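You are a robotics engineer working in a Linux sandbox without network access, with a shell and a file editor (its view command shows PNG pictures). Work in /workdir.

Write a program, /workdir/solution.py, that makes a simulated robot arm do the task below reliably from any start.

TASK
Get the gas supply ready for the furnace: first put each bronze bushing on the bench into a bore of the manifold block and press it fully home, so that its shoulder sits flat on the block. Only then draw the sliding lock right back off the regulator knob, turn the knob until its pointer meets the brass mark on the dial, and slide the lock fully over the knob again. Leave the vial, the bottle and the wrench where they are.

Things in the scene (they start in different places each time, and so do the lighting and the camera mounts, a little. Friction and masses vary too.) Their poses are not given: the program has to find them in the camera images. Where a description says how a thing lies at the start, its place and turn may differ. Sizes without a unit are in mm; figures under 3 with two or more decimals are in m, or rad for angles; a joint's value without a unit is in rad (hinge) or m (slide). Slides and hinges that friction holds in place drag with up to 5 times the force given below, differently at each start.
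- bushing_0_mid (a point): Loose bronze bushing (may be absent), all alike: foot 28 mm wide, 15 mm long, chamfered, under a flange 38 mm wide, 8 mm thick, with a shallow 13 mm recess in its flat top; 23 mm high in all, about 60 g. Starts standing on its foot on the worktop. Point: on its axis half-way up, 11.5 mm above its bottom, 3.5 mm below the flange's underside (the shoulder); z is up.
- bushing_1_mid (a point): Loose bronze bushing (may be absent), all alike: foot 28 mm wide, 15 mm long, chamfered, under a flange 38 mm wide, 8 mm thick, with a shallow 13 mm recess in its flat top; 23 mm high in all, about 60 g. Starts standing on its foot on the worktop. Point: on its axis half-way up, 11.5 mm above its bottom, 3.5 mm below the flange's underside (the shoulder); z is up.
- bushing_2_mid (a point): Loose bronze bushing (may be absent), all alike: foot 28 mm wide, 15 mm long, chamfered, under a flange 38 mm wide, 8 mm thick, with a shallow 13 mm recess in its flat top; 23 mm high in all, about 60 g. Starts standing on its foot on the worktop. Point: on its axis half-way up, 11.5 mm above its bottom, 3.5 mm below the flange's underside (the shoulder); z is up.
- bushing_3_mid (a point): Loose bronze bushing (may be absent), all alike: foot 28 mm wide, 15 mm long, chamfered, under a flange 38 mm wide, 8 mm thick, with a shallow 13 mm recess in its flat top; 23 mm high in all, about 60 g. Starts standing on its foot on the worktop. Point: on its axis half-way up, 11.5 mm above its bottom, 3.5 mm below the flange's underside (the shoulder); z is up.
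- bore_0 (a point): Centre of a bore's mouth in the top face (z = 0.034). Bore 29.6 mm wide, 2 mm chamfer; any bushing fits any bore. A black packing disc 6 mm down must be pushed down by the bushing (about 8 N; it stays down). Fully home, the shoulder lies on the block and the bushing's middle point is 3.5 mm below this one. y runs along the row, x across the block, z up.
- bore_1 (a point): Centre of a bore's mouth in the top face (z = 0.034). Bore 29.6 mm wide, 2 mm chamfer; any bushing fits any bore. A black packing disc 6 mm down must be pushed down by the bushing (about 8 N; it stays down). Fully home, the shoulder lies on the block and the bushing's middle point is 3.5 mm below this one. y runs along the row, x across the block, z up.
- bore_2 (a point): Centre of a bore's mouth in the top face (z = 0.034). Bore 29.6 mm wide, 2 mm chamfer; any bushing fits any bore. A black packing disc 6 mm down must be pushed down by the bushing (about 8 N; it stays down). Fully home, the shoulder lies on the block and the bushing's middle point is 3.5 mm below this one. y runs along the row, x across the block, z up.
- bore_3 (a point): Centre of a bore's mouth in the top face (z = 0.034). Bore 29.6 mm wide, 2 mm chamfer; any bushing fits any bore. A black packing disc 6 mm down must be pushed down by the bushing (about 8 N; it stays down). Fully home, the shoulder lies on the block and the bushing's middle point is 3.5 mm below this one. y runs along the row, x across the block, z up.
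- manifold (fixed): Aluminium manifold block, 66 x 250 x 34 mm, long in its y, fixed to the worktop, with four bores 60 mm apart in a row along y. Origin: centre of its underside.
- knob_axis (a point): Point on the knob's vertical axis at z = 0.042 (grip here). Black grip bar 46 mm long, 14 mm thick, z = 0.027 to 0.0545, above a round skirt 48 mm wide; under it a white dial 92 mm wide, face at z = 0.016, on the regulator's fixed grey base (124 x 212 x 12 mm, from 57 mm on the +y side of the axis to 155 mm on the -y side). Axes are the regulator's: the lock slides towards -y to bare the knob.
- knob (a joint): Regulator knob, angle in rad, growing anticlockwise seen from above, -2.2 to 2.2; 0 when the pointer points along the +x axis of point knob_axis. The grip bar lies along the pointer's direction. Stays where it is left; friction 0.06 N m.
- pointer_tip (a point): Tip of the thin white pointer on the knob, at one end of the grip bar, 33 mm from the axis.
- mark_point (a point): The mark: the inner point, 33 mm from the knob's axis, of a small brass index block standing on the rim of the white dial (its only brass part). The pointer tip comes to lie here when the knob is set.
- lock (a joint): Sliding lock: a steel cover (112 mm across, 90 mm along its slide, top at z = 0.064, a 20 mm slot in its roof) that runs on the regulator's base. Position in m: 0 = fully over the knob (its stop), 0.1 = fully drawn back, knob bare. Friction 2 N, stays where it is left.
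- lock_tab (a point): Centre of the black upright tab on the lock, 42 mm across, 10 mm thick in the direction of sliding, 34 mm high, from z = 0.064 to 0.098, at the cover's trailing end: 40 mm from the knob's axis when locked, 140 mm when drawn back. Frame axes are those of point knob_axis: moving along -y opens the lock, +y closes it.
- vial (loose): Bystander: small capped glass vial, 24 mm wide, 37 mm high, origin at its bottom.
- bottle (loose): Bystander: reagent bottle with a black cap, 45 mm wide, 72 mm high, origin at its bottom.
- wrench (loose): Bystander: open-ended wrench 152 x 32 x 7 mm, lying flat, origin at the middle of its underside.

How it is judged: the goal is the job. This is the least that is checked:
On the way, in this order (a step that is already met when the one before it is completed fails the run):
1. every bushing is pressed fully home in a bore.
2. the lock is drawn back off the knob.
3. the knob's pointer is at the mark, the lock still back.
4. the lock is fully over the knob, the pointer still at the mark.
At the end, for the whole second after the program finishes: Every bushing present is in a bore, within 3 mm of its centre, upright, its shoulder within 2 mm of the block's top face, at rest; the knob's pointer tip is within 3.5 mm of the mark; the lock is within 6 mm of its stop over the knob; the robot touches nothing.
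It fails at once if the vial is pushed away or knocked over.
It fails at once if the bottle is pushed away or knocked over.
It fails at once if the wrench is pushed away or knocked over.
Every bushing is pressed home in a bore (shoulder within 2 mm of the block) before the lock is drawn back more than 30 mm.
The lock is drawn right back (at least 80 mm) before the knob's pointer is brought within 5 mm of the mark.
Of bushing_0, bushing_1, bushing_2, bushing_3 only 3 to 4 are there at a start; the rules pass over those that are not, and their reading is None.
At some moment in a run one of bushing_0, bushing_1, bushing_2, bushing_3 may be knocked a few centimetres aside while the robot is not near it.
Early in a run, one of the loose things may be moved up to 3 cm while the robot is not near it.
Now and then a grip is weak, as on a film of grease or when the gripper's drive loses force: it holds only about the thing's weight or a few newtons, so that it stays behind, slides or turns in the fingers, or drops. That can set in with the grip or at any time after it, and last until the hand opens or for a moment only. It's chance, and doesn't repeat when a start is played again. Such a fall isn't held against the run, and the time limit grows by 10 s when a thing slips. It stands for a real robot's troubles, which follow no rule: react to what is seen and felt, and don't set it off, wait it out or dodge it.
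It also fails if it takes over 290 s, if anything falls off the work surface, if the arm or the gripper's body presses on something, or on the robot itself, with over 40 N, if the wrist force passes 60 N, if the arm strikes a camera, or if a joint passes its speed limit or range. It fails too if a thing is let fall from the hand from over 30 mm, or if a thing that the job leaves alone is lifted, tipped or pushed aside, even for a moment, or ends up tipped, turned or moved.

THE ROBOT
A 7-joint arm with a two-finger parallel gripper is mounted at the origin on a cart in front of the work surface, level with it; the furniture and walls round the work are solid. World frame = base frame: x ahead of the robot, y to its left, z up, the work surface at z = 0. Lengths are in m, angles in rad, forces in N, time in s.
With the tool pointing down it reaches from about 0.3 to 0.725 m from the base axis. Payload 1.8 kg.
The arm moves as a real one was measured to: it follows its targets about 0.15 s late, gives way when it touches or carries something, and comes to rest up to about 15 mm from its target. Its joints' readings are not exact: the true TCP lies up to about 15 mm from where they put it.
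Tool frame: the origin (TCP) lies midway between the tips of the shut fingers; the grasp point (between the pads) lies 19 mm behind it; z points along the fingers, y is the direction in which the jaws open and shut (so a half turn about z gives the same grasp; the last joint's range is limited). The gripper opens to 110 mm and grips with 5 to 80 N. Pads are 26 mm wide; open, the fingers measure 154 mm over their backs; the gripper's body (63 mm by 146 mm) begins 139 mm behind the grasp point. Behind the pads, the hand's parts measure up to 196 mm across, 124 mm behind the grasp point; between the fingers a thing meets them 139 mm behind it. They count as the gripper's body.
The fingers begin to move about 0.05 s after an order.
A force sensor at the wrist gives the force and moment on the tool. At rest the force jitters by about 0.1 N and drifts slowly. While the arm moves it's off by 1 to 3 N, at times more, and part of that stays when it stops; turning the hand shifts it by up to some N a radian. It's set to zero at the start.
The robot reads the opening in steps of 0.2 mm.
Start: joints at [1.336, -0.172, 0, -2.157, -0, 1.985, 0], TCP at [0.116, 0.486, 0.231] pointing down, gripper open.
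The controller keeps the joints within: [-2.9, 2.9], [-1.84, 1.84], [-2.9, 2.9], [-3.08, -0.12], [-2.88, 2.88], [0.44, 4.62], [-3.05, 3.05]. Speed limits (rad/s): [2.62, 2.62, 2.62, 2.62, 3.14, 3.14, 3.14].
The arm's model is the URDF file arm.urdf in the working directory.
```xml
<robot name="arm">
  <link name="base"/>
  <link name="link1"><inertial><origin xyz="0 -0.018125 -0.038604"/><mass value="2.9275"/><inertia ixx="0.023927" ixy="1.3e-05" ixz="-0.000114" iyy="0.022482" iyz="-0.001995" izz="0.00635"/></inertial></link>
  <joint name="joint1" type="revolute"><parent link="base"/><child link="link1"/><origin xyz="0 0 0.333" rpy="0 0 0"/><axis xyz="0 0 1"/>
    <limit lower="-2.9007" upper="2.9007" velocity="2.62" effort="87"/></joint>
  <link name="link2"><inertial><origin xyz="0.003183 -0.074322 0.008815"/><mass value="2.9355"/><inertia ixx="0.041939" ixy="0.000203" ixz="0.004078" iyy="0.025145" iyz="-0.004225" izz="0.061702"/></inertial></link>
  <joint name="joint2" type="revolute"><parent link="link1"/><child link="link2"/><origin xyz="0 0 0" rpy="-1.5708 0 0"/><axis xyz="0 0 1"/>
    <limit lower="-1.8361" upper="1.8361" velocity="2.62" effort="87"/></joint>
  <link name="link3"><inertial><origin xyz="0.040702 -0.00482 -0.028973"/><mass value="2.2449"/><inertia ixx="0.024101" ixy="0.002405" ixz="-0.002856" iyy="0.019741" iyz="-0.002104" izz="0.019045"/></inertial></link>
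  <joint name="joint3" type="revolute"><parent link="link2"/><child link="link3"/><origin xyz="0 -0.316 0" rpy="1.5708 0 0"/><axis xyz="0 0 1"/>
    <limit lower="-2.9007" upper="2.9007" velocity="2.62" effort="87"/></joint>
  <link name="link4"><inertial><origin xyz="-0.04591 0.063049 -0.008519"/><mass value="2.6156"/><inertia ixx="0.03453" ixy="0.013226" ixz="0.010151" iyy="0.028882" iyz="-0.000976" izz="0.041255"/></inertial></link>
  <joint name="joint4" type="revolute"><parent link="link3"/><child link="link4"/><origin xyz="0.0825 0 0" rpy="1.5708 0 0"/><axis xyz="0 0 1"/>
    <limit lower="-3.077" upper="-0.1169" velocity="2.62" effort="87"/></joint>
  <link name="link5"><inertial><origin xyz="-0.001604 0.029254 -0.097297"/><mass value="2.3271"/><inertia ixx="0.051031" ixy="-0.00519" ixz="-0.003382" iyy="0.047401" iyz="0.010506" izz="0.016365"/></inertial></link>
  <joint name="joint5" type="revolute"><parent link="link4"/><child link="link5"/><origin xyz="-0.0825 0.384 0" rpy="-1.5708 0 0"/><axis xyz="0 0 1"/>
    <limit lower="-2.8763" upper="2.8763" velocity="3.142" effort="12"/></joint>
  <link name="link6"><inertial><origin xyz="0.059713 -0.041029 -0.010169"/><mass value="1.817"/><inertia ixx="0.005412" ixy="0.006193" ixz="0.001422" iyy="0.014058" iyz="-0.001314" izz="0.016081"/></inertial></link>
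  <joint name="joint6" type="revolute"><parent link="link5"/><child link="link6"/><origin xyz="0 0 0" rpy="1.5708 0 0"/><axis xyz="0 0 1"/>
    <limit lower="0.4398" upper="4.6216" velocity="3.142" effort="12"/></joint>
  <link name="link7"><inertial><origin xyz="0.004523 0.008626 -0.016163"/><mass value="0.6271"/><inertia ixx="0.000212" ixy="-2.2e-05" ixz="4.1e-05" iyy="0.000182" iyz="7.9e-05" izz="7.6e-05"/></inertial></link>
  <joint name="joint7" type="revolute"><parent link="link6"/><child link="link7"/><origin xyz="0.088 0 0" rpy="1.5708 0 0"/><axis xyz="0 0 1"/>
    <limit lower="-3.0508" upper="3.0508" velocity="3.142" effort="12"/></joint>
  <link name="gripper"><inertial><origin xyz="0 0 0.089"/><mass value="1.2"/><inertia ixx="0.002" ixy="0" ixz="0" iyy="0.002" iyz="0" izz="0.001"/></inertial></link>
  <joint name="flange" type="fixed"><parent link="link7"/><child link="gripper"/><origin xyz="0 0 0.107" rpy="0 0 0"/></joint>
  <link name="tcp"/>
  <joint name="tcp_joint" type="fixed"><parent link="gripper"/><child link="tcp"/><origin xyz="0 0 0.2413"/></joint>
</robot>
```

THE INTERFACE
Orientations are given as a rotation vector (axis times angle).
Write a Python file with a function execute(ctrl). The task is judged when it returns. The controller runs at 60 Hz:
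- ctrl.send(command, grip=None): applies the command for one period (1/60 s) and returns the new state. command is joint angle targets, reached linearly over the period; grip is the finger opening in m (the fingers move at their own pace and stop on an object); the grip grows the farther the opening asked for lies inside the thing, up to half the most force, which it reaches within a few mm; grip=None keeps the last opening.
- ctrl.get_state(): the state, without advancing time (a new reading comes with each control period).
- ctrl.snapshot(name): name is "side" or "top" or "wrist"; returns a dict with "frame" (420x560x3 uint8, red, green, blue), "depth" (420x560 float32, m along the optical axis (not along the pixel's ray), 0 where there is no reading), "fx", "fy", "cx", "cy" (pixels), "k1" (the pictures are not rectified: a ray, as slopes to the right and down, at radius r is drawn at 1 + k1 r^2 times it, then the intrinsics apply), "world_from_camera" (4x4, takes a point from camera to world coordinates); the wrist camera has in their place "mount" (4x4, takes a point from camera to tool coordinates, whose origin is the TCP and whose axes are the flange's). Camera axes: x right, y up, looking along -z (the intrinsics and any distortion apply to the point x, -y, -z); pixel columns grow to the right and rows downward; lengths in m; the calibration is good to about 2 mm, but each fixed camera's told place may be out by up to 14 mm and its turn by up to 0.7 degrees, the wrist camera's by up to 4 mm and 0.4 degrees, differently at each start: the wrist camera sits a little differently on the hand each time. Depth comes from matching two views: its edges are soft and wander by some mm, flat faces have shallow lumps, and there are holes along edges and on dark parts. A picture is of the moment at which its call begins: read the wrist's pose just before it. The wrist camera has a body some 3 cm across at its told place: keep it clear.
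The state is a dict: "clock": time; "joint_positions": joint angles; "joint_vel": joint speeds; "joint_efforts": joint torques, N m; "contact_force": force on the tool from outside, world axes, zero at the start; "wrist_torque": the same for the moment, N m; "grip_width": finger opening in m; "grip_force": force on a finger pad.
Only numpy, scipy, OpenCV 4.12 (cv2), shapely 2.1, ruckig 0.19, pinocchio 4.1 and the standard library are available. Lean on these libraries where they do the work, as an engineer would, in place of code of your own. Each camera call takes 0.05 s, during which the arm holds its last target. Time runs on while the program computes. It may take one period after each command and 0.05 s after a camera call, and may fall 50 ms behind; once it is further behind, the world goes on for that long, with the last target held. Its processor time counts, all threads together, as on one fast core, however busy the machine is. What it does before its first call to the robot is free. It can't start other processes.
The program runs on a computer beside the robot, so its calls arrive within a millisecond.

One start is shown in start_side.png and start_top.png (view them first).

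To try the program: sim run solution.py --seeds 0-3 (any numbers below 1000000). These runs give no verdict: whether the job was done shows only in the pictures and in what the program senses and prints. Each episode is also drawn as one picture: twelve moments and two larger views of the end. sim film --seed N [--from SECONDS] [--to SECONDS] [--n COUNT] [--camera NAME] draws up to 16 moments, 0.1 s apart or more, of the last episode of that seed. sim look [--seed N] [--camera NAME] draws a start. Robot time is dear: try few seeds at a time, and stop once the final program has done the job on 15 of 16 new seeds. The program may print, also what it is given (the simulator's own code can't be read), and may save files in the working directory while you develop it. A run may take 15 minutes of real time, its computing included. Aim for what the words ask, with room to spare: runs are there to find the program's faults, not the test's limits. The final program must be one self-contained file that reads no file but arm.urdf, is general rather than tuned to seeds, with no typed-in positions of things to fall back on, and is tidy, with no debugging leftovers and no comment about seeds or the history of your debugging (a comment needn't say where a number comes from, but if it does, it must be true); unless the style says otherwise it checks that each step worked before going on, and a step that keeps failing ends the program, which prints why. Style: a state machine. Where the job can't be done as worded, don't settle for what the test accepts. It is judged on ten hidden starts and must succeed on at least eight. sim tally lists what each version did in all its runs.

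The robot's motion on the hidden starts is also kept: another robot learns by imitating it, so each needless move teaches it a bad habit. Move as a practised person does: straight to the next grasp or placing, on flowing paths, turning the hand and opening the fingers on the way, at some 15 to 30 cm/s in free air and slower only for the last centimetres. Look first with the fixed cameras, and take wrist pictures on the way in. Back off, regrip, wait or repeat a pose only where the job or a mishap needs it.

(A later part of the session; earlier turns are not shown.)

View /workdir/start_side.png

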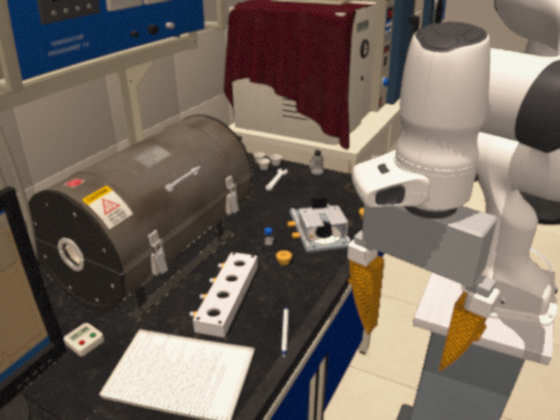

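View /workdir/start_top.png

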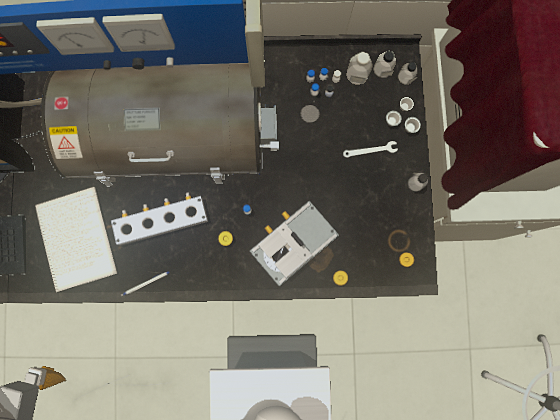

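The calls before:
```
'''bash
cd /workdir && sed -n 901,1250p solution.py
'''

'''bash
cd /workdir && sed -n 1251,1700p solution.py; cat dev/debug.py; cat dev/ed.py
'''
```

```text


def turned(xy, angle):
    return xy[0] * heading(angle) + xy[1] * heading(angle + np.pi / 2)


Way = namedtuple("Way", "yaw lean final_lean along size cost")


def ways_to_stand_up(axis):
    """Grasps of a fallen bushing, `along` its axis from the flange's centre. Taken across the axis
    with the hand leaning one way and set down leaning the other, it comes upright; one that is
    upside down is taken by its foot and laid on its side. The costlier ways only move it."""
    fallen, bearing = np.arccos(axis[2]), np.arctan2(axis[1], axis[0])
    swing, along, size = min(fallen, 2 * MOST_LEAN), 0.0, 2 * FLANGE_RADIUS
    if fallen > 2.0:
        swing, along, size = 1.7, 0.005 - FOOT_END, 2 * FOOT_RADIUS
    ways = []
    for yaw in bearing + np.arange(0, 2 * np.pi, np.pi / 8 if fallen > 2.9 else np.pi):
        for side in (1, -1) if fallen > 2.9 else (np.sign(np.cos(yaw - bearing)),):
            ways += [Way(wrap(yaw), -side * first, side * (swing - first), along, size, first ** 2 + (swing - first) ** 2)
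                     for first in np.linspace(swing - MOST_LEAN, MOST_LEAN, 9)]
        ways += [Way(wrap(yaw), lean, lean, along, size, 4.5) for lean in LEANS]
        if 1.0 < fallen < 2.0:
            ways += [Way(wrap(yaw + np.pi / 2), lean, lean, -FOOT_LENGTH / 2, BUSHING_HEIGHT, 4.7) for lean in LEANS]
    return ways


class Job:
    """Each state is a method that does one step, checks it and returns the next state:

        survey -> (pick -> carry -> insert -> check_seat) for each bushing
               -> open_lock -> turn_knob -> check_knob -> close_lock

    After a mishap, `press` finishes a bushing that stands proud, `search` and `inspect` find
    one that got away, and `stand_up` rights one that has fallen over.

    The layout is kept in the top camera's coordinates. Adding `shift` gives the arm's own, in
    which the worktop lies at height `floor`; wrist pictures keep both up to date."""

    def __init__(self, ctrl):
        self.arm = Arm(ctrl)
        self.failures = Counter()
        self.shift, self.floor = np.zeros(2), 0.0
        self.registered = False            # has the wrist camera been matched to the manifold?
        self.mount = None                  # of the wrist camera
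        self.grip_trim = 0.0               # added to the height of the grip on a flange
        self.space = self.block = self.block_bores = self.axis = self.turn = self.slide = None
        self.bores = self.row = None       # in the arm's coordinates
        self.count, self.loose, self.seated, self.vials = 0, [], set(), []
        self.bore = self.lean = self.hang = self.proud = None      # of the bushing being dealt with
        self.stray = self.stray_axis = None                        # of a lost one, in the arm's coordinates
        self.lock_position, self.pointer, self.mark, self.mark_readings = 0.0, None, None, []

    def run(self):
        state = self.survey
        try:
            while state:
                if self.arm.now > TIME_LIMIT:
                    raise GiveUp("out of time")
                state = state()
            print(f"Done after {self.arm.now:.1f} s.")
        except GiveUp as reason:
            self.arm.brake()
            self.arm.run(self.arm.arrival + 0.2)
            print(f"Gave up in state {state.__name__}: {reason}.")

    def retry(self, state, reason):
        self.failures[reason] += 1
        if self.failures[reason] >= MOST_FAILURES:
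            raise GiveUp(f"{reason}, {MOST_FAILURES} times")
        print(f"{self.arm.now:.1f} s: {reason}.")
        return state

    # ------------------------------------------------------------ looking

    def look(self):
        shot, tool, width, speed = self.arm.snapshot("wrist")
        view = View(shot, tool @ self.mount, tool, width, speed).level()
        if view:
            self.floor = view.floor
        return view

    def look_from_top(self):
        shot = self.arm.snapshot("top")[0]
        view = View(shot, shot["world_from_camera"]).level()
        if view is None:
            raise GiveUp("the top camera does not see the worktop")
        return view

    def note_vials(self, places):
        for xy in places:
            old = nearest(self.vials, xy, 0.06)
            self.vials = [vial for vial in self.vials if vial is not old] + [xy]

    def note_bushings(self, top_view):
        """Follow loose bushings that have moved; those hidden by the arm keep their places."""
        seen = [b.xy for b in top_view.bushings if nearest(self.block_bores, b.xy, 0.035) is None]
        if seen and self.loose:
            gaps = np.linalg.norm(np.array([b.xy for b in self.loose])[:, None] - np.array(seen), axis=2)
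            for old, new in zip(*linear_sum_assignment(np.minimum(gaps, 0.08))):
                if gaps[old, new] < 0.08:
                    self.loose[old] = self.loose[old]._replace(xy=seen[new])

    def note_bores(self, view):
        """Fit the row of bores to the empty ones and the seated bushings in sight,
        trusting those next to the target bore most."""
        if not self.registered:
            across = heading(self.block[1])
            self.bores = self.block_bores + (self.shift @ across) * across
        found = []
        for index, xy in enumerate(self.bores):
            if index in self.seated:
                bushing = nearest(view.bushings, xy, 0.008, lambda b: b.xy)
                seen = bushing and abs(bushing.top - SEATED_TOP) < 0.002 and (bushing.xy, 0.25 * view.steadiness)
            else:
                seen = find_dark_disc(view, xy, 0.008 if self.registered else 0.029, BORE_RADIUS, BORE_OUTLINE, BORE_OUTLINE)
            if seen:
                found.append((index, *seen))
        if len(found) < (1 if self.registered else 2):
            return
        indices, places, weights = (np.array(column) for column in zip(*found))
        offsets = BORE_OFFSETS[indices] - np.average(BORE_OFFSETS[indices], weights=weights)
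        self.row = self.row + (weights * offsets) @ places
        self.bores = self.bores.mean(axis=0) + np.outer(BORE_OFFSETS, self.row / np.linalg.norm(self.row))
        weights = weights / (1 + np.abs(indices - self.bore)) ** 2
        gain = weights.sum() / (weights.sum() + 0.005) if self.registered else 1.0
        self.bores = self.bores + gain * np.average(places - self.bores[indices], axis=0, weights=weights)
        self.shift, self.registered = self.bores[self.bore] - self.block_bores[self.bore], True

    def line_up(self, view):
        """The planned pose, moved so that the held bushing is over its bore; None if either is unseen."""
        self.note_bores(view)
        tcp = view.tool[:3, 3]
        held = nearest([b for b in view.bushings if abs(b.top - tcp[2]) < 0.012], tcp[:2], 0.015, lambda b: b.xy)
        if held is None or not self.registered:
            return None
        self.hang = tcp[2] - held.top + BUSHING_HEIGHT
        aside = turned(held.xy - tcp[:2], self.arm.goal[3] - hand_angles(view.tool[:3, :3])[0])
        return np.r_[self.bores[self.bore] - aside, self.arm.goal[2:]]

    def note_knob(self, view):
        """Read the knob's axis, its pointer and the mark; True if the knob was seen."""
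        found = view and find_dark_disc(view, self.axis + self.shift, 0.015, SKIRT_RADIUS, SKIRT_BOTTOM, SKIRT_TOP)
        if not found:
            return False
        axis, weight = found
        self.shift = axis - self.axis
        mark = find_mark(view, axis)
        if mark is not None:
            self.mark_readings.append((wrap(mark - self.turn), weight ** 2))
            angles, weights = zip(*self.mark_readings)
            self.mark = np.average(angles, weights=weights)
        pointer = find_pointer(view, axis)
        if pointer is not None:
            self.pointer = wrap(pointer - self.turn)
        return True

    # ------------------------------------------------------------ planning

    @property
    def offset(self):
        """From the top camera's coordinates to the arm's, as a change of pose."""
        return moved(self.shift, self.floor)

    @property
    def tab(self):
        return self.axis - (TAB_LOCKED + self.lock_position) * self.slide

    def furnish(self, seated=True):
        """Put everything known into the height map, the seated bushings only if asked."""
        block, block_turn = self.block
        things = [(rectangle(block, BLOCK_SIZE, block_turn), BLOCK_TOP),
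                  (rectangle(block, FITTINGS_SIZE, block_turn), FITTINGS_TOP),
                  (rectangle(self.axis - BASE_TO_AXIS * self.slide, BASE_SIZE, self.turn), DIAL_TOP),
                  (rectangle(self.axis - self.lock_position * self.slide, COVER_SIZE, self.turn), COVER_TOP),
                  (rectangle(self.tab, TAB_SIZE, self.turn), TAB_TOP),
                  (disc(self.axis, [SKIRT_RADIUS]), BAR_TOP)]
        things += [(disc(xy, [VIAL_RADIUS + 0.003]), VIAL_TOP + 0.008) for xy in self.vials]
        things += [(disc(b.xy, [FLANGE_RADIUS]), b.top) for b in self.loose]
        things += [(disc(self.block_bores[index], [FLANGE_RADIUS]), SEATED_TOP) for index in self.seated if seated]
        self.space.furnish(things)

    def choose(self, poses, costs, opening):
        """Index of the cheapest pose within reach, counting a lack of elbow room as a cost."""
        lack = np.maximum(ELBOW_ROOM - self.space.clearance(np.array(poses), opening), 0)
        for index in np.argsort(costs + 150 * lack + 100 * (lack > ELBOW_ROOM - 0.003)):
            if self.arm.reaches(poses[index]):
                return index
        raise GiveUp("the place is out of reach")

    def best_pose(self, xy, z, opening, yaw, lean):
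        """A pose at a round thing, turned from `yaw` only as far as room and reach demand."""
        turns = np.arange(-1.7, 1.71, 0.1)
        poses = [make_pose(xy, z, yaw + turn, lean) for turn in turns]
        return poses[self.choose(poses, np.abs(turns), opening)]

    def choose_bore(self):
        """Fill from the far end, so that the bores on the way stay in sight; lean only as needed."""
        free = [index for index in np.argsort(self.block_bores[:, 1]) if index not in self.seated]
        self.bore = free[self.count - len(self.seated) - 1]
        self.space.furnish([])
        poses = np.array([make_pose(self.block_bores[self.bore], SEATED_TOP, 0, lean) for lean in LEANS])
        roomy = self.space.clearance(poses, RELEASE_OPENING) > ELBOW_ROOM + 0.005
        self.lean = LEANS[roomy.argmax() if roomy.any() else -1]

    def knob_grasp(self):
        """The hand's yaw less the pointer's angle, and its tilt, that leave room for the whole turn.
        The camera is wanted on the pointer's side, from where it sees pointer and mark."""
        self.space.furnish([])
        tilts = np.vstack([(0, 0), *disc((0, 0), [0.06, 0.12, 0.18, 0.25], 8)])
        options = []
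        for flip in (0, -np.copysign(np.pi, self.pointer + self.mark)):
            yaws = self.turn + flip + np.linspace(self.pointer, self.mark, 8)
            turning = abs(yaws[0] - self.arm.goal[3]) + abs(yaws[-1] - self.turn) + 2.5 * bool(flip)
            for tilt in tilts:
                poses = np.array([(*self.axis, KNOB_GRIP_Z, yaw, *tilt) for yaw in yaws])
                lack = max(ELBOW_ROOM - self.space.clearance(poses, KNOB_OPENING).min(), 0)
                options.append((turning + 10 * np.linalg.norm(tilt) + 300 * lack, self.turn + flip, tilt, poses))
                if not lack:
                    break
        for _, yaw, tilt, poses in sorted(options, key=lambda option: option[0]):
            if self.arm.reaches(poses[0]) and self.arm.reaches(poses[-1]):
                return yaw, tilt
        raise GiveUp("the knob is out of reach")

    # ------------------------------------------------------------ moving

    def travel(self, goal, opening, hang=0.0):
        """Start an arc towards a pose in the arm's coordinates, to follow the present motion."""
        def safe_height(poses):
            return self.space.safe_height(poses - self.offset, opening, hang) + self.floor

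        self.furnish()
        start = max(self.arm.soon, self.arm.arrival - 0.15)
        for stroke in plan_travel(self.arm.goal, goal, safe_height, self.arm.top_speed):
            stroke.start += start
            self.arm.strokes.append(stroke)

    def open_on_the_way(self, opening):
        self.arm.run(min(self.arm.now + 0.5, self.arm.arrival - 0.3))
        self.arm.opening = opening

    def home_in(self, locate, stop=None):
        """Take wrist pictures on the way in and steer to the pose that `locate` makes of each,
        keeping the height. True once the hand is closing on a target that it has just seen."""
        arm, floor = self.arm, self.floor
        aheads = 0.42 + 0.45 * np.arange(3 if self.registered else 7)[::-1]
        moments = [arm.arrival - ahead for ahead in aheads if arm.arrival - ahead > arm.now + 0.1]
        for count in range(len(moments) + 3):
            if arm.run(moments[count] if count < len(moments) else arm.arrival - 0.1, stop):
                return False
            view = self.look()
            pose = locate(view) if view else None
            if pose is not None:
                pose[2], floor = arm.goal[2] + self.floor - floor, self.floor
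                if arm.aim(pose).length < 0.006 and count >= len(moments) - 1:
                    return True
        return False

    def descend(self, z, limits, overlap=0.27):
        """Start going straight down to a height above the worktop as the approach ends."""
        return self.arm.add(UP * (z + self.floor - self.arm.goal[2]), limits, self.arm.arrival - overlap)

    def go_down(self, z):
        """Lower the hand; False, after backing off, if it lands on something."""
        arm, start, force = self.arm, self.arm.goal, self.arm.force
        self.descend(z, LOWERING)
        if arm.run(arm.arrival - 0.13, lambda: np.linalg.norm(arm.force - force) > 9):
            arm.halt()
            arm.run(arm.aim(start).end)
            return False
        return True

    def grip(self, size):
        """Squeeze a thing of the given size, slowly once the fingers touch so that their soft tips
        do not ride up on an edge. True if they stopped on it."""
        arm = self.arm
        arm.opening = size - 0.002
        arm.run(arm.now + 0.2, lambda: arm.width < size + 0.003)
        arm.trimming = False
        for arm.opening in np.linspace(size - 0.002, size - SQUEEZE, 5):
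            arm.step()
        arm.run(max(arm.now + 0.07, arm.arrival))
        arm.halt()
        arm.trimming = True
        return not self.lost() and arm.width < size + 0.008

    def lost(self):
        """Have the fingers reached the opening asked for, with nothing between them?"""
        return self.arm.width < self.arm.opening + 0.0015 and self.arm.state["grip_force"] < 2

    def release(self, opening):
        """Take the load off the hand, then set the opening."""
        arm = self.arm
        arm.halt()
        arm.push, arm.trimming = np.zeros(3), False
        arm.run(arm.now + 0.07)
        arm.opening = opening
        arm.run(arm.now + 0.5, lambda: arm.width > opening - 0.005)
        arm.halt()
        arm.trimming = True

    def press_down(self, contact, home, stop=None):
        """On the way down, add force until the bushing is home, with the TCP at height `home`.
        It is due to resist from height `contact`; False if it does so well above that."""
        arm, force, arrival = self.arm, self.arm.force[2], self.arm.arrival
        drag, pressed, still = 0.0, 0.0, 0
        while arm.now < arrival + 2.5:
            arm.step()
            height, resistance, sinking = arm.pose()[2] - self.floor, arm.force[2] - force, -arm.velocity[2]
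            arm.trimming = arm.trimming and height > contact + 0.007
            still = still + 1 if sinking < 0.006 else 0
            if stop and stop() or height > contact + 0.003 and resistance > 10 and still > 6:
                return False
            if height > contact + 0.003:
                continue
            if home + 0.002 < height < contact - 0.002 and not still:
                drag = 0.7 * drag + 0.3 * resistance
            if still > 4 and (resistance > MOST_PRESS - 4 or height < home + 0.0015 and resistance > drag + 8):
                break
            if resistance < MOST_PRESS - 4 and sinking < 0.025 and (resistance > 3 or arm.now > arrival):
                pressed = min(pressed + 50 * DT, MOST_PRESS)
            arm.push = np.array([0, 0, -pressed])
        return True

    # ------------------------------------------------------------ states: bushings

    def survey(self):
        shot, _, width, _ = self.arm.snapshot("wrist")
        self.mount = calibrate_mount(shot, width)
        view = self.look_from_top()
        self.block, regulator = find_plate(view, BLOCK_SIZE, BLOCK_TOP, BORE_OFFSETS), find_regulator(view)
        if not self.block or not regulator:
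            return self.retry(self.survey, "manifold or regulator not found")
        self.loose = [Bushing(b.xy, BUSHING_HEIGHT) for b in view.bushings if np.linalg.norm(b.xy) < REACH]
        self.count, self.vials = len(self.loose), find_vials(view)
        if self.count not in BUSHING_COUNTS:
            return self.retry(self.survey, "wrong number of bushings seen")
        self.bores = self.block_bores = self.block[0] + np.outer(BORE_OFFSETS, heading(self.block[1] + np.pi / 2))
        self.row = 1e-5 * heading(self.block[1] + np.pi / 2)      # a weak prior for the wrist camera
        self.axis, self.turn = regulator
        self.slide = heading(self.turn + np.pi / 2)
        self.lock_position = find_lock(view, self.axis, self.turn)
        self.space = Space(view)
        self.space.clear(rectangle(self.block[0], np.add(BLOCK_SIZE, 0.02), self.block[1]), BLOCK_TOP + 0.03)
        self.space.clear(rectangle(self.axis - BASE_TO_AXIS * self.slide, np.add(BASE_SIZE, 0.02), self.turn), TAB_TOP + 0.015)
        self.arm.step()
        return self.pick
```

```text
    def pick(self):
        arm = self.arm
        self.choose_bore()
        self.hang = BUSHING_HEIGHT - FLANGE_GRIP + TIP_HALF_WIDTH * self.lean + self.grip_trim
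        target, top = self.loose.pop(int(np.argmin([np.linalg.norm(b.xy + self.shift - arm.goal[:2]) for b in self.loose])))

        def grasp():
            self.furnish()
            z = top - BUSHING_HEIGHT + self.hang
            pose = self.best_pose(target, z, PICK_OPENING, np.arctan2(target[1], target[0]) / 2, self.lean)
            return pose + moved(0.012 * pose[4:])          # leaning, grip nearer the tips' low corners

        def locate(view):
            nonlocal target, pose
            if not self.registered:
                self.note_bores(view)
                if self.registered:
                    return pose + self.offset
            others = [b.xy for b in self.loose]
            seen = [b.xy - self.shift for b in view.bushings if abs(b.top - top) < 0.004]
            xy = nearest([xy for xy in seen if nearest(others, xy, min(np.linalg.norm(xy - target), 0.03)) is None], target, 0.09)
            if xy is None:
                return None
            knocked = self.registered and np.linalg.norm(xy - target) > 0.012
            if knocked:
                target = xy
            self.shift = self.shift + xy - target
            shoved = [v - self.shift for v in find_vials(view) if nearest(self.vials, v - self.shift, 0.012) is None]
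            if knocked or shoved and self.registered:
                self.note_vials(shoved)
                pose = grasp()
                between = np.linspace(arm.goal - self.offset, pose, 6)
                lift = self.space.safe_height(between, PICK_OPENING, 0).max() + self.floor - arm.goal[2]
                arm.add(UP * max(lift, 0), FAST)
            return pose + self.offset

        pose = grasp()
        self.travel(pose + self.offset + UP * 0.035, PICK_OPENING)
        self.open_on_the_way(PICK_OPENING)
        if not self.home_in(locate):
            return self.retry(self.search, "bushing not where it was")
        if not self.go_down(pose[2]):
            return self.retry(self.search, "fingers landed on something")
        if not self.grip(2 * FLANGE_RADIUS):
            self.release(PICK_OPENING)
            self.grip_trim -= 0.001
            return self.retry(self.search, "missed the bushing")
        return self.carry

    def carry(self):
        self.furnish(seated=False)
        pose = self.best_pose(self.block_bores[self.bore], SEATED_TOP, RELEASE_OPENING, 0.0, self.lean)
        self.travel(np.r_[self.bores[self.bore], BLOCK_TOP + self.hang + self.floor, pose[3:]], 2 * FLANGE_RADIUS, self.hang)
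        if self.home_in(self.line_up, self.lost):
            return self.insert
        if self.lost():
            self.arm.brake()
            return self.retry(self.search, "bushing slipped out of the fingers")
        return self.retry(self.set_aside, "bushing does not sit square in the fingers")

    def insert(self):
        """Start down, take a last picture now that the hand is slow, and press the bushing home."""
        arm, arrival = self.arm, self.arm.arrival
        self.descend(BLOCK_TOP - FOOT_LENGTH + self.hang - OVERTRAVEL, PRESSING, 0.17)
        arm.run(arrival - 0.16)
        view = self.look()
        pose = self.line_up(view) if view else None
        if pose is not None:
            arm.aim(pose)
        home = BLOCK_TOP - FOOT_LENGTH + self.hang
        if self.press_down(home + PACKING_STROKE, home, self.lost):
            self.release(RELEASE_OPENING)
            return self.check_seat
        arm.halt()
        arm.push, arm.trimming = np.zeros(3), True
        if self.lost():
            return self.retry(self.search, "bushing slipped out of the fingers")
        reason = "bushing caught on the bore's rim"
        arm.add(UP * 0.012, BRISK)
        return self.retry(self.set_aside if self.failures[reason] % 2 else self.carry, reason)

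    def check_seat(self):
        view = self.look()
        bushing = view and nearest(view.bushings, self.bores[self.bore], 0.005, lambda b: b.xy)
        if not bushing or bushing.top > SEATED_TOP + PACKING_STROKE + 0.002:
            return self.retry(self.search, "bushing is not in its bore")
        block = view.ring_height(self.bores[self.bore], 0.027, BLOCK_TOP)
        self.proud = bushing.top - SEATED_STEP - (block if abs(block - BLOCK_TOP) < 0.001 else BLOCK_TOP)
        if 0.0004 < self.proud < 0.003:                    # the fingertips met the block first
            self.grip_trim = min(self.grip_trim + self.proud, 0.0015)
        if self.proud > SEAT_TOLERANCE:
            return self.retry(self.press, "bushing is not fully home")
        self.seated.add(self.bore)
        if len(self.seated) == self.count:
            return self.open_lock
        view = self.look_from_top()
        self.note_bushings(view)
        self.note_vials(find_vials(view))
        return self.pick if self.loose else self.search

    # ------------------------------------------------------------ states: mishaps

    def press(self):
        """Press a bushing that stands proud in its bore home with the fingertips."""
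        arm, top = self.arm, SEATED_TOP + self.proud
        self.furnish(seated=False)
        pose = self.best_pose(self.block_bores[self.bore], SEATED_TOP, RELEASE_OPENING, 0.0, self.lean)
        self.travel(np.r_[self.bores[self.bore], top + 0.012 + self.floor, pose[3:]], RELEASE_OPENING)
        arm.run(arm.arrival - 0.15)
        arm.opening = PRESS_OPENING
        arm.run(arm.now + 0.15)
        low_tip = TIP_HALF_WIDTH * self.lean
        self.descend(SEATED_TOP + low_tip - OVERTRAVEL, PRESSING)
        self.press_down(top + low_tip + 0.001, SEATED_TOP + low_tip)
        self.release(PRESS_OPENING)
        arm.run(arm.add(UP * 0.02, BRISK).start + 0.15)
        arm.opening = RELEASE_OPENING
        arm.run(arm.now + 0.15)
        return self.check_seat

    def unknown_lumps(self, view, shift):
        """Bushing-sized lumps that are none of the bushings accounted for."""
        known = [b.xy for b in self.loose] + [self.block_bores[index] for index in self.seated]
        return [lump for lump in find_bronze_lumps(view) if nearest(known, lump[0][:2] - shift, 0.017) is None]

    def search(self):
        """Look for a bushing that is unaccounted for, from where the hand is or else from further off."""
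        arm = self.arm
        arm.run(arm.now + 0.1)
        arm.opening = max(arm.opening, RELEASE_OPENING)
        arm.run(arm.add(UP * max(0.08 + self.floor - arm.goal[2], 0), FAST).end - 0.15)
        arm.opening = SEARCH_OPENING
        arm.run(arm.arrival + 0.15)
        view, top_view = self.look(), self.look_from_top()
        self.note_vials(find_vials(top_view))
        places = [point for point, _ in self.unknown_lumps(view, self.shift)] if view else []
        places = places or [point + np.r_[self.shift, 0] for point, _ in self.unknown_lumps(top_view, 0)]
        if places:
            self.stray = min(places, key=lambda point: np.linalg.norm(point[:2] - arm.goal[:2]))
            return self.inspect
        azimuth = np.arctan2(arm.goal[1], arm.goal[0])
        azimuth += 0.35 if azimuth < 0.3 else -0.8
        self.travel(make_pose(NEAREST_PASS * heading(azimuth), 0.15, azimuth / 2), SEARCH_OPENING)
        return self.retry(self.search, "lost bushing is not in sight")

    def see_stray(self, view):
        """Fit the stray bushing's attitude; True if it lies where it was last seen."""
        lump = nearest(self.unknown_lumps(view, self.shift), self.stray[:2], 0.06, lambda lump: lump[0][:2])
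        fit = lump and fit_bushing(view, *lump, self.stray_axis)
        if not fit:
            return False
        at_rest = np.linalg.norm(fit[0] - self.stray) < 0.003
        self.stray, self.stray_axis = fit
        return at_rest

    def inspect(self):
        """From above the stray bushing, see how it lies once it is at rest, and decide what it needs."""
        arm = self.arm
        self.furnish()
        xy, z = self.stray[:2] - self.shift, self.stray[2] + 0.055
        self.travel(self.best_pose(xy, z, SEARCH_OPENING, np.arctan2(xy[1], xy[0]) / 2, self.lean) + self.offset, SEARCH_OPENING)
        arm.run(arm.arrival)
        self.stray_axis = None
        for _ in range(12):
            view = self.look()
            at_rest = view and self.see_stray(view)
            arm.step()
            if at_rest or self.stray_axis is None:
                break
        if not at_rest:
            return self.retry(self.search, "cannot make out how the bushing lies")
        if self.stray_axis[2] < np.cos(0.15):
            return self.stand_up
        top = self.stray[2] + FLANGE_THICKNESS / 2
        bore = int(np.argmin(np.linalg.norm(self.bores - self.stray[:2], axis=1)))
        if np.linalg.norm(self.bores[bore] - self.stray[:2]) < 0.005 and top < SEATED_TOP + PACKING_STROKE + 0.002:
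            self.bore = bore
            self.bores = self.bores + self.stray[:2] - self.bores[bore]
            return self.check_seat
        self.loose.append(Bushing(self.stray[:2] - self.shift, BUSHING_HEIGHT if top < BUSHING_HEIGHT + 0.003 else top))
        return self.pick

    def put_down(self, z, lean, size):
        """Set what is held down on a free spot, with the TCP at height z and the given lean."""
        arm = self.arm
        self.furnish()
        here = arm.goal - self.offset
        poses = [make_pose(xy, z, here[3] + turn, lean) for xy in self.space.free_spots(here[:2])[:8]
                 for turn in np.arange(-3, 3.1, 0.5)]
        costs = np.array([3 * np.linalg.norm(pose[:2] - here[:2]) + abs(pose[3] - here[3]) for pose in poses])
        pose = poses[self.choose(poses, costs, PICK_OPENING)]
        self.travel(pose + self.offset, size, 0.03)
        if arm.run(arm.arrival - 0.2, self.lost):
            arm.brake()
            return
        self.look()
        force = arm.force[2]
        arm.run(self.descend(z - 0.002, GENTLE).end + 0.1, lambda: arm.force[2] - force > 3.5)
        self.release(size + 0.014)

    def set_aside(self):
        """Put the held bushing back on the bench, to take it afresh."""
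        self.put_down(self.hang, self.lean, 2 * FLANGE_RADIUS)
        return self.search

    def stand_up(self):
        """Turn a fallen bushing towards upright, or first fetch it out to where there is room for that."""
        def grasp(way):
            pose = make_pose((0, 0), 0, way.yaw, way.lean)
            pose[:3] = self.stray + way.along * self.stray_axis + 0.002 * hand_rotation(pose)[:, 2]
            return pose + moved(z=self.floor)

        def locate(view):
            self.see_stray(view)
            return grasp(way)

        self.furnish()
        ways = ways_to_stand_up(self.stray_axis)
        costs = np.array([way.cost + 0.3 * abs(way.yaw - self.arm.goal[3]) for way in ways])
        way = ways[self.choose([grasp(way) - self.offset for way in ways], costs, PICK_OPENING)]
        self.travel(grasp(way) + UP * 0.04, PICK_OPENING)
        self.arm.opening = PICK_OPENING
        if not self.home_in(locate) or not self.go_down(grasp(way)[2] - self.floor) or not self.grip(way.size):
            self.release(PICK_OPENING)
            return self.retry(self.search, "missed the fallen bushing")
        self.put_down(FOOT_END - 0.002 * np.cos(way.final_lean), way.final_lean, way.size)
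        return self.retry(self.search, "moved a fallen bushing")

    # ------------------------------------------------------------ states: regulator

    def tab_grasp(self):
        return make_pose(self.tab, TAB_GRIP_Z, self.turn, LEANS[-1]) + self.offset

    def slide_lock(self, position):
        """With the hand on its way to the tab, take it and slide the lock to its stop at `position`.
        True if the stop was felt."""
        arm = self.arm

        def locate(view):
            xy = find_tab(view, self.tab + self.shift)
            if xy is None:
                return None
            self.shift = xy - self.tab
            return self.tab_grasp()

        if not self.home_in(locate) or not self.go_down(TAB_GRIP_Z) or not self.grip(TAB_SIZE[1]):
            return False
        way = self.slide if position == 0 else -self.slide
        start, force, drags = arm.pose()[:2], arm.force[:2], []
        arm.trimming = False
        main = arm.add(moved(way * max(abs(position - self.lock_position) - 0.007, 0)), SLIDING)
        creep = arm.add(moved(way * 0.05), GENTLE, main.end - 0.25)

        def at_stop():
            resistance, speed = (force - arm.force[:2]) @ way, arm.velocity[:2] @ way
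            if speed > 0.03:
                drags.append(resistance)
            return speed < 0.005 and resistance > (np.median(drags) + 5 if len(drags) > 8 else 14)

        felt = arm.run(creep.end, at_stop)
        self.lock_position -= (arm.pose()[:2] - start) @ self.slide
        return felt

    def open_lock(self):
        self.travel(self.tab_grasp(), TAB_OPENING)
        self.open_on_the_way(TAB_OPENING)
        felt = self.slide_lock(LOCK_TRAVEL)
        self.release(KNOB_OPENING)
        if felt:
            self.lock_position = LOCK_TRAVEL
            self.shift = self.arm.pose()[:2] - self.tab
        view = self.look()
        if felt and self.note_knob(view):
            drawn = (self.axis + self.shift - view.tool[:2, 3]) @ self.slide - TAB_LOCKED
            if drawn > LOCK_TRAVEL - 0.008:
                return self.turn_knob
        return self.retry(self.open_lock, "lock did not come right back")

    def turn_knob(self):
        arm = self.arm
        if self.mark is None or self.pointer is None:
            self.travel(make_pose(self.axis - 0.06 * heading(self.turn), 0.12, self.turn, LEANS[-1]) + self.offset, KNOB_OPENING)
            arm.run(arm.arrival - 0.2)
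            self.note_knob(self.look())
            if self.mark is None or self.pointer is None:
                return self.retry(self.turn_knob, "mark or pointer not seen")
        yaw, tilt = self.knob_grasp()

        def grasp():
            return np.r_[self.axis, KNOB_GRIP_Z, yaw + self.pointer, tilt] + self.offset

        self.travel(grasp(), KNOB_OPENING)
        self.open_on_the_way(KNOB_OPENING)
        if not self.home_in(lambda view: grasp() if self.note_knob(view) else None):
            return self.retry(self.turn_knob, "knob not seen")
        if not self.go_down(KNOB_GRIP_Z) or not self.grip(BAR_THICKNESS):
            self.release(KNOB_OPENING)
            return self.retry(self.turn_knob, "missed the knob")
        twist = yaw + self.mark - arm.goal[3]
        arm.run(arm.add(moved(yaw=twist + np.copysign(TWIST_PLAY, twist)), FAST).end + 0.03)
        self.release(TAB_OPENING)
        return self.check_knob

    def check_knob(self):
        """Read the pointer as the hand rises and sets off for the tab."""
        arm, readings = self.arm, []
        self.travel(self.tab_grasp(), TAB_OPENING)
        while len(readings) < 2 and arm.now < arm.arrival:
            arm.run(arm.now + 0.18)
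            self.pointer = None
            self.note_knob(self.look())
            if self.pointer is not None:
                readings.append(self.pointer)
        if readings and abs(np.mean(readings) - self.mark) < POINTER_TOLERANCE:
            return self.close_lock
        arm.brake()
        self.pointer = readings[-1] if readings else None
        return self.retry(self.turn_knob, "pointer is not at the mark")

    def close_lock(self):
        arm = self.arm
        felt = self.slide_lock(0.0)
        self.release(TAB_OPENING)
        arm.run(arm.add(UP * 0.045, BRISK).start + 0.15)
        view = self.look()
        tab = view and find_tab(view, self.tab + self.shift)
        if tab is not None:
            self.lock_position = (self.axis + self.shift - tab) @ self.slide - TAB_LOCKED
        if not felt or self.lock_position > LOCK_TOLERANCE:
            self.travel(self.tab_grasp(), TAB_OPENING)
            return self.retry(self.close_lock, "lock is not fully over the knob")
        arm.run(arm.arrival + 0.1)
        return None


def execute(ctrl):
    Job(ctrl).run()

import pickle, time as _time
def execute(ctrl):
    np.set_printoptions(precision=4,suppress=True,linewidth=200)
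    j=Job(ctrl);a=j.arm;L=[];pics=[];ev=[];V=[];st=a.step;sn=a.snapshot;sends=[]
    def step(hold=0.):
        t0=a.now;st(hold);L.append((a.now,a.pose()-a.reference(a.now),a.pose(),a.force,a.push[2],a.width,a.state['grip_force'],j.floor))
        if 'TICK' in globals():TICK(j,ev)
        V.append((abs(a.state['joint_vel']/np.array([2.62]*4+[3.14]*3)),a.now,ev[-1][1]))
        if a.now-t0>.04:ev.append((a.now,'LAG %.2f'%(a.now-t0)))
    def snap(c):
        r=sn(c);pics.append((a.now,ev[-1][1] if ev else '',c,r));return r
    am=a.aim
    def aim(*x,**k):
        s=am(*x,**k)
        if ev[-1][1]=='insert':C.append(s.length*1e3)
        elif s.length>.008 and a.now>4:print('  %.1f big correction'%a.now,ev[-1][1],s.delta[:4])
        return s
    a.aim=aim;C=[]
    a.step=step;a.snapshot=snap
    def w(name,state):
        f=getattr(j,name)
        def g(*x,**k):
            if state:ev.append((a.now,name))
            r=f(*x,**k)
            if name=='check_seat':
                print('  %.1f seat bore %d proud %.1f hang %.1f'%(a.now,j.bore,(j.proud or 0)*1e3,j.hang*1e3),'lean',j.lean,'w %.1f'%(min(l[5] for l in L[-60:])*1e3),'maxF %.0f'%max(l[3][2] for l in L[-90:]),'lat %.0f'%max(np.hypot(*l[3][:2]) for l in L[-90:]))
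            if name=='check_knob':print('  %.1f knob pointer %.3f mark %.3f'%(a.now,j.pointer,j.mark))
            if name=='inspect':print('  %.1f stray'%a.now,j.stray,j.stray_axis,r.__name__)
            if name=='knob_grasp':print('  knob from %.2f to %.2f'%(j.pointer,j.mark),r[0]-j.turn,r[1])
            if name in('open_lock','close_lock'):print('  %.1f %s %.1f'%(a.now,name,j.lock_position*1e3))
            if name=='grip' and (not r or a.state['grip_force']<35):print('  grip',r,a.width,a.state['grip_force'])
            return r
        g.__name__=name;setattr(j,name,g)
    for n in 'survey pick carry insert check_seat press search open_lock turn_knob check_knob close_lock stand_up inspect set_aside'.split():
        if hasattr(j,n):w(n,True)
    for n in('knob_grasp','grip'):w(n,False)
    if 'HOOK' in globals():HOOK(j)
    try:j.run()
    finally:
        key='%d'%(abs(pics[1][3][0]['world_from_camera']).sum()*1e7%1e5);print('  log',key,'trim %.1f'%(j.grip_trim*1e3),[e for e in ev if 'LAG' in e[1]])
        v=max(V,key=lambda x:x[0].max());print('  last',np.round(C,1),'vmax',v[0].round(2),'%.2f'%v[1],v[2])
        for _,_,_,r in pics:r[0]['depth']=np.clip(r[0]['depth']*2e4,0,65535).astype(np.uint16)
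        n=(len(pics)+19)//20;pickle.dump((L,n,ev,j.mount),open('data/run_%s.pkl'%key,'wb'))
        for k in range(n):pickle.dump(pics[20*k:20*k+20],open('data/run_%s_%d.pkl'%(key,k),'wb'))
def edit(fn,*pairs):
    s=open('dev/'+fn+'.py').read()
    for a,b in zip(pairs[::2],pairs[1::2]):
        assert a in s,(fn,a)
        s=s.replace(a,b)
    open('dev/'+fn+'.py','w').write(s)
def between(fn,a,b,new):
    s=open('dev/'+fn+'.py').read();i=s.index(a);j=s.index(b,i) if b else len(s)
    open('dev/'+fn+'.py','w').write(s[:i]+new+s[j:])
```

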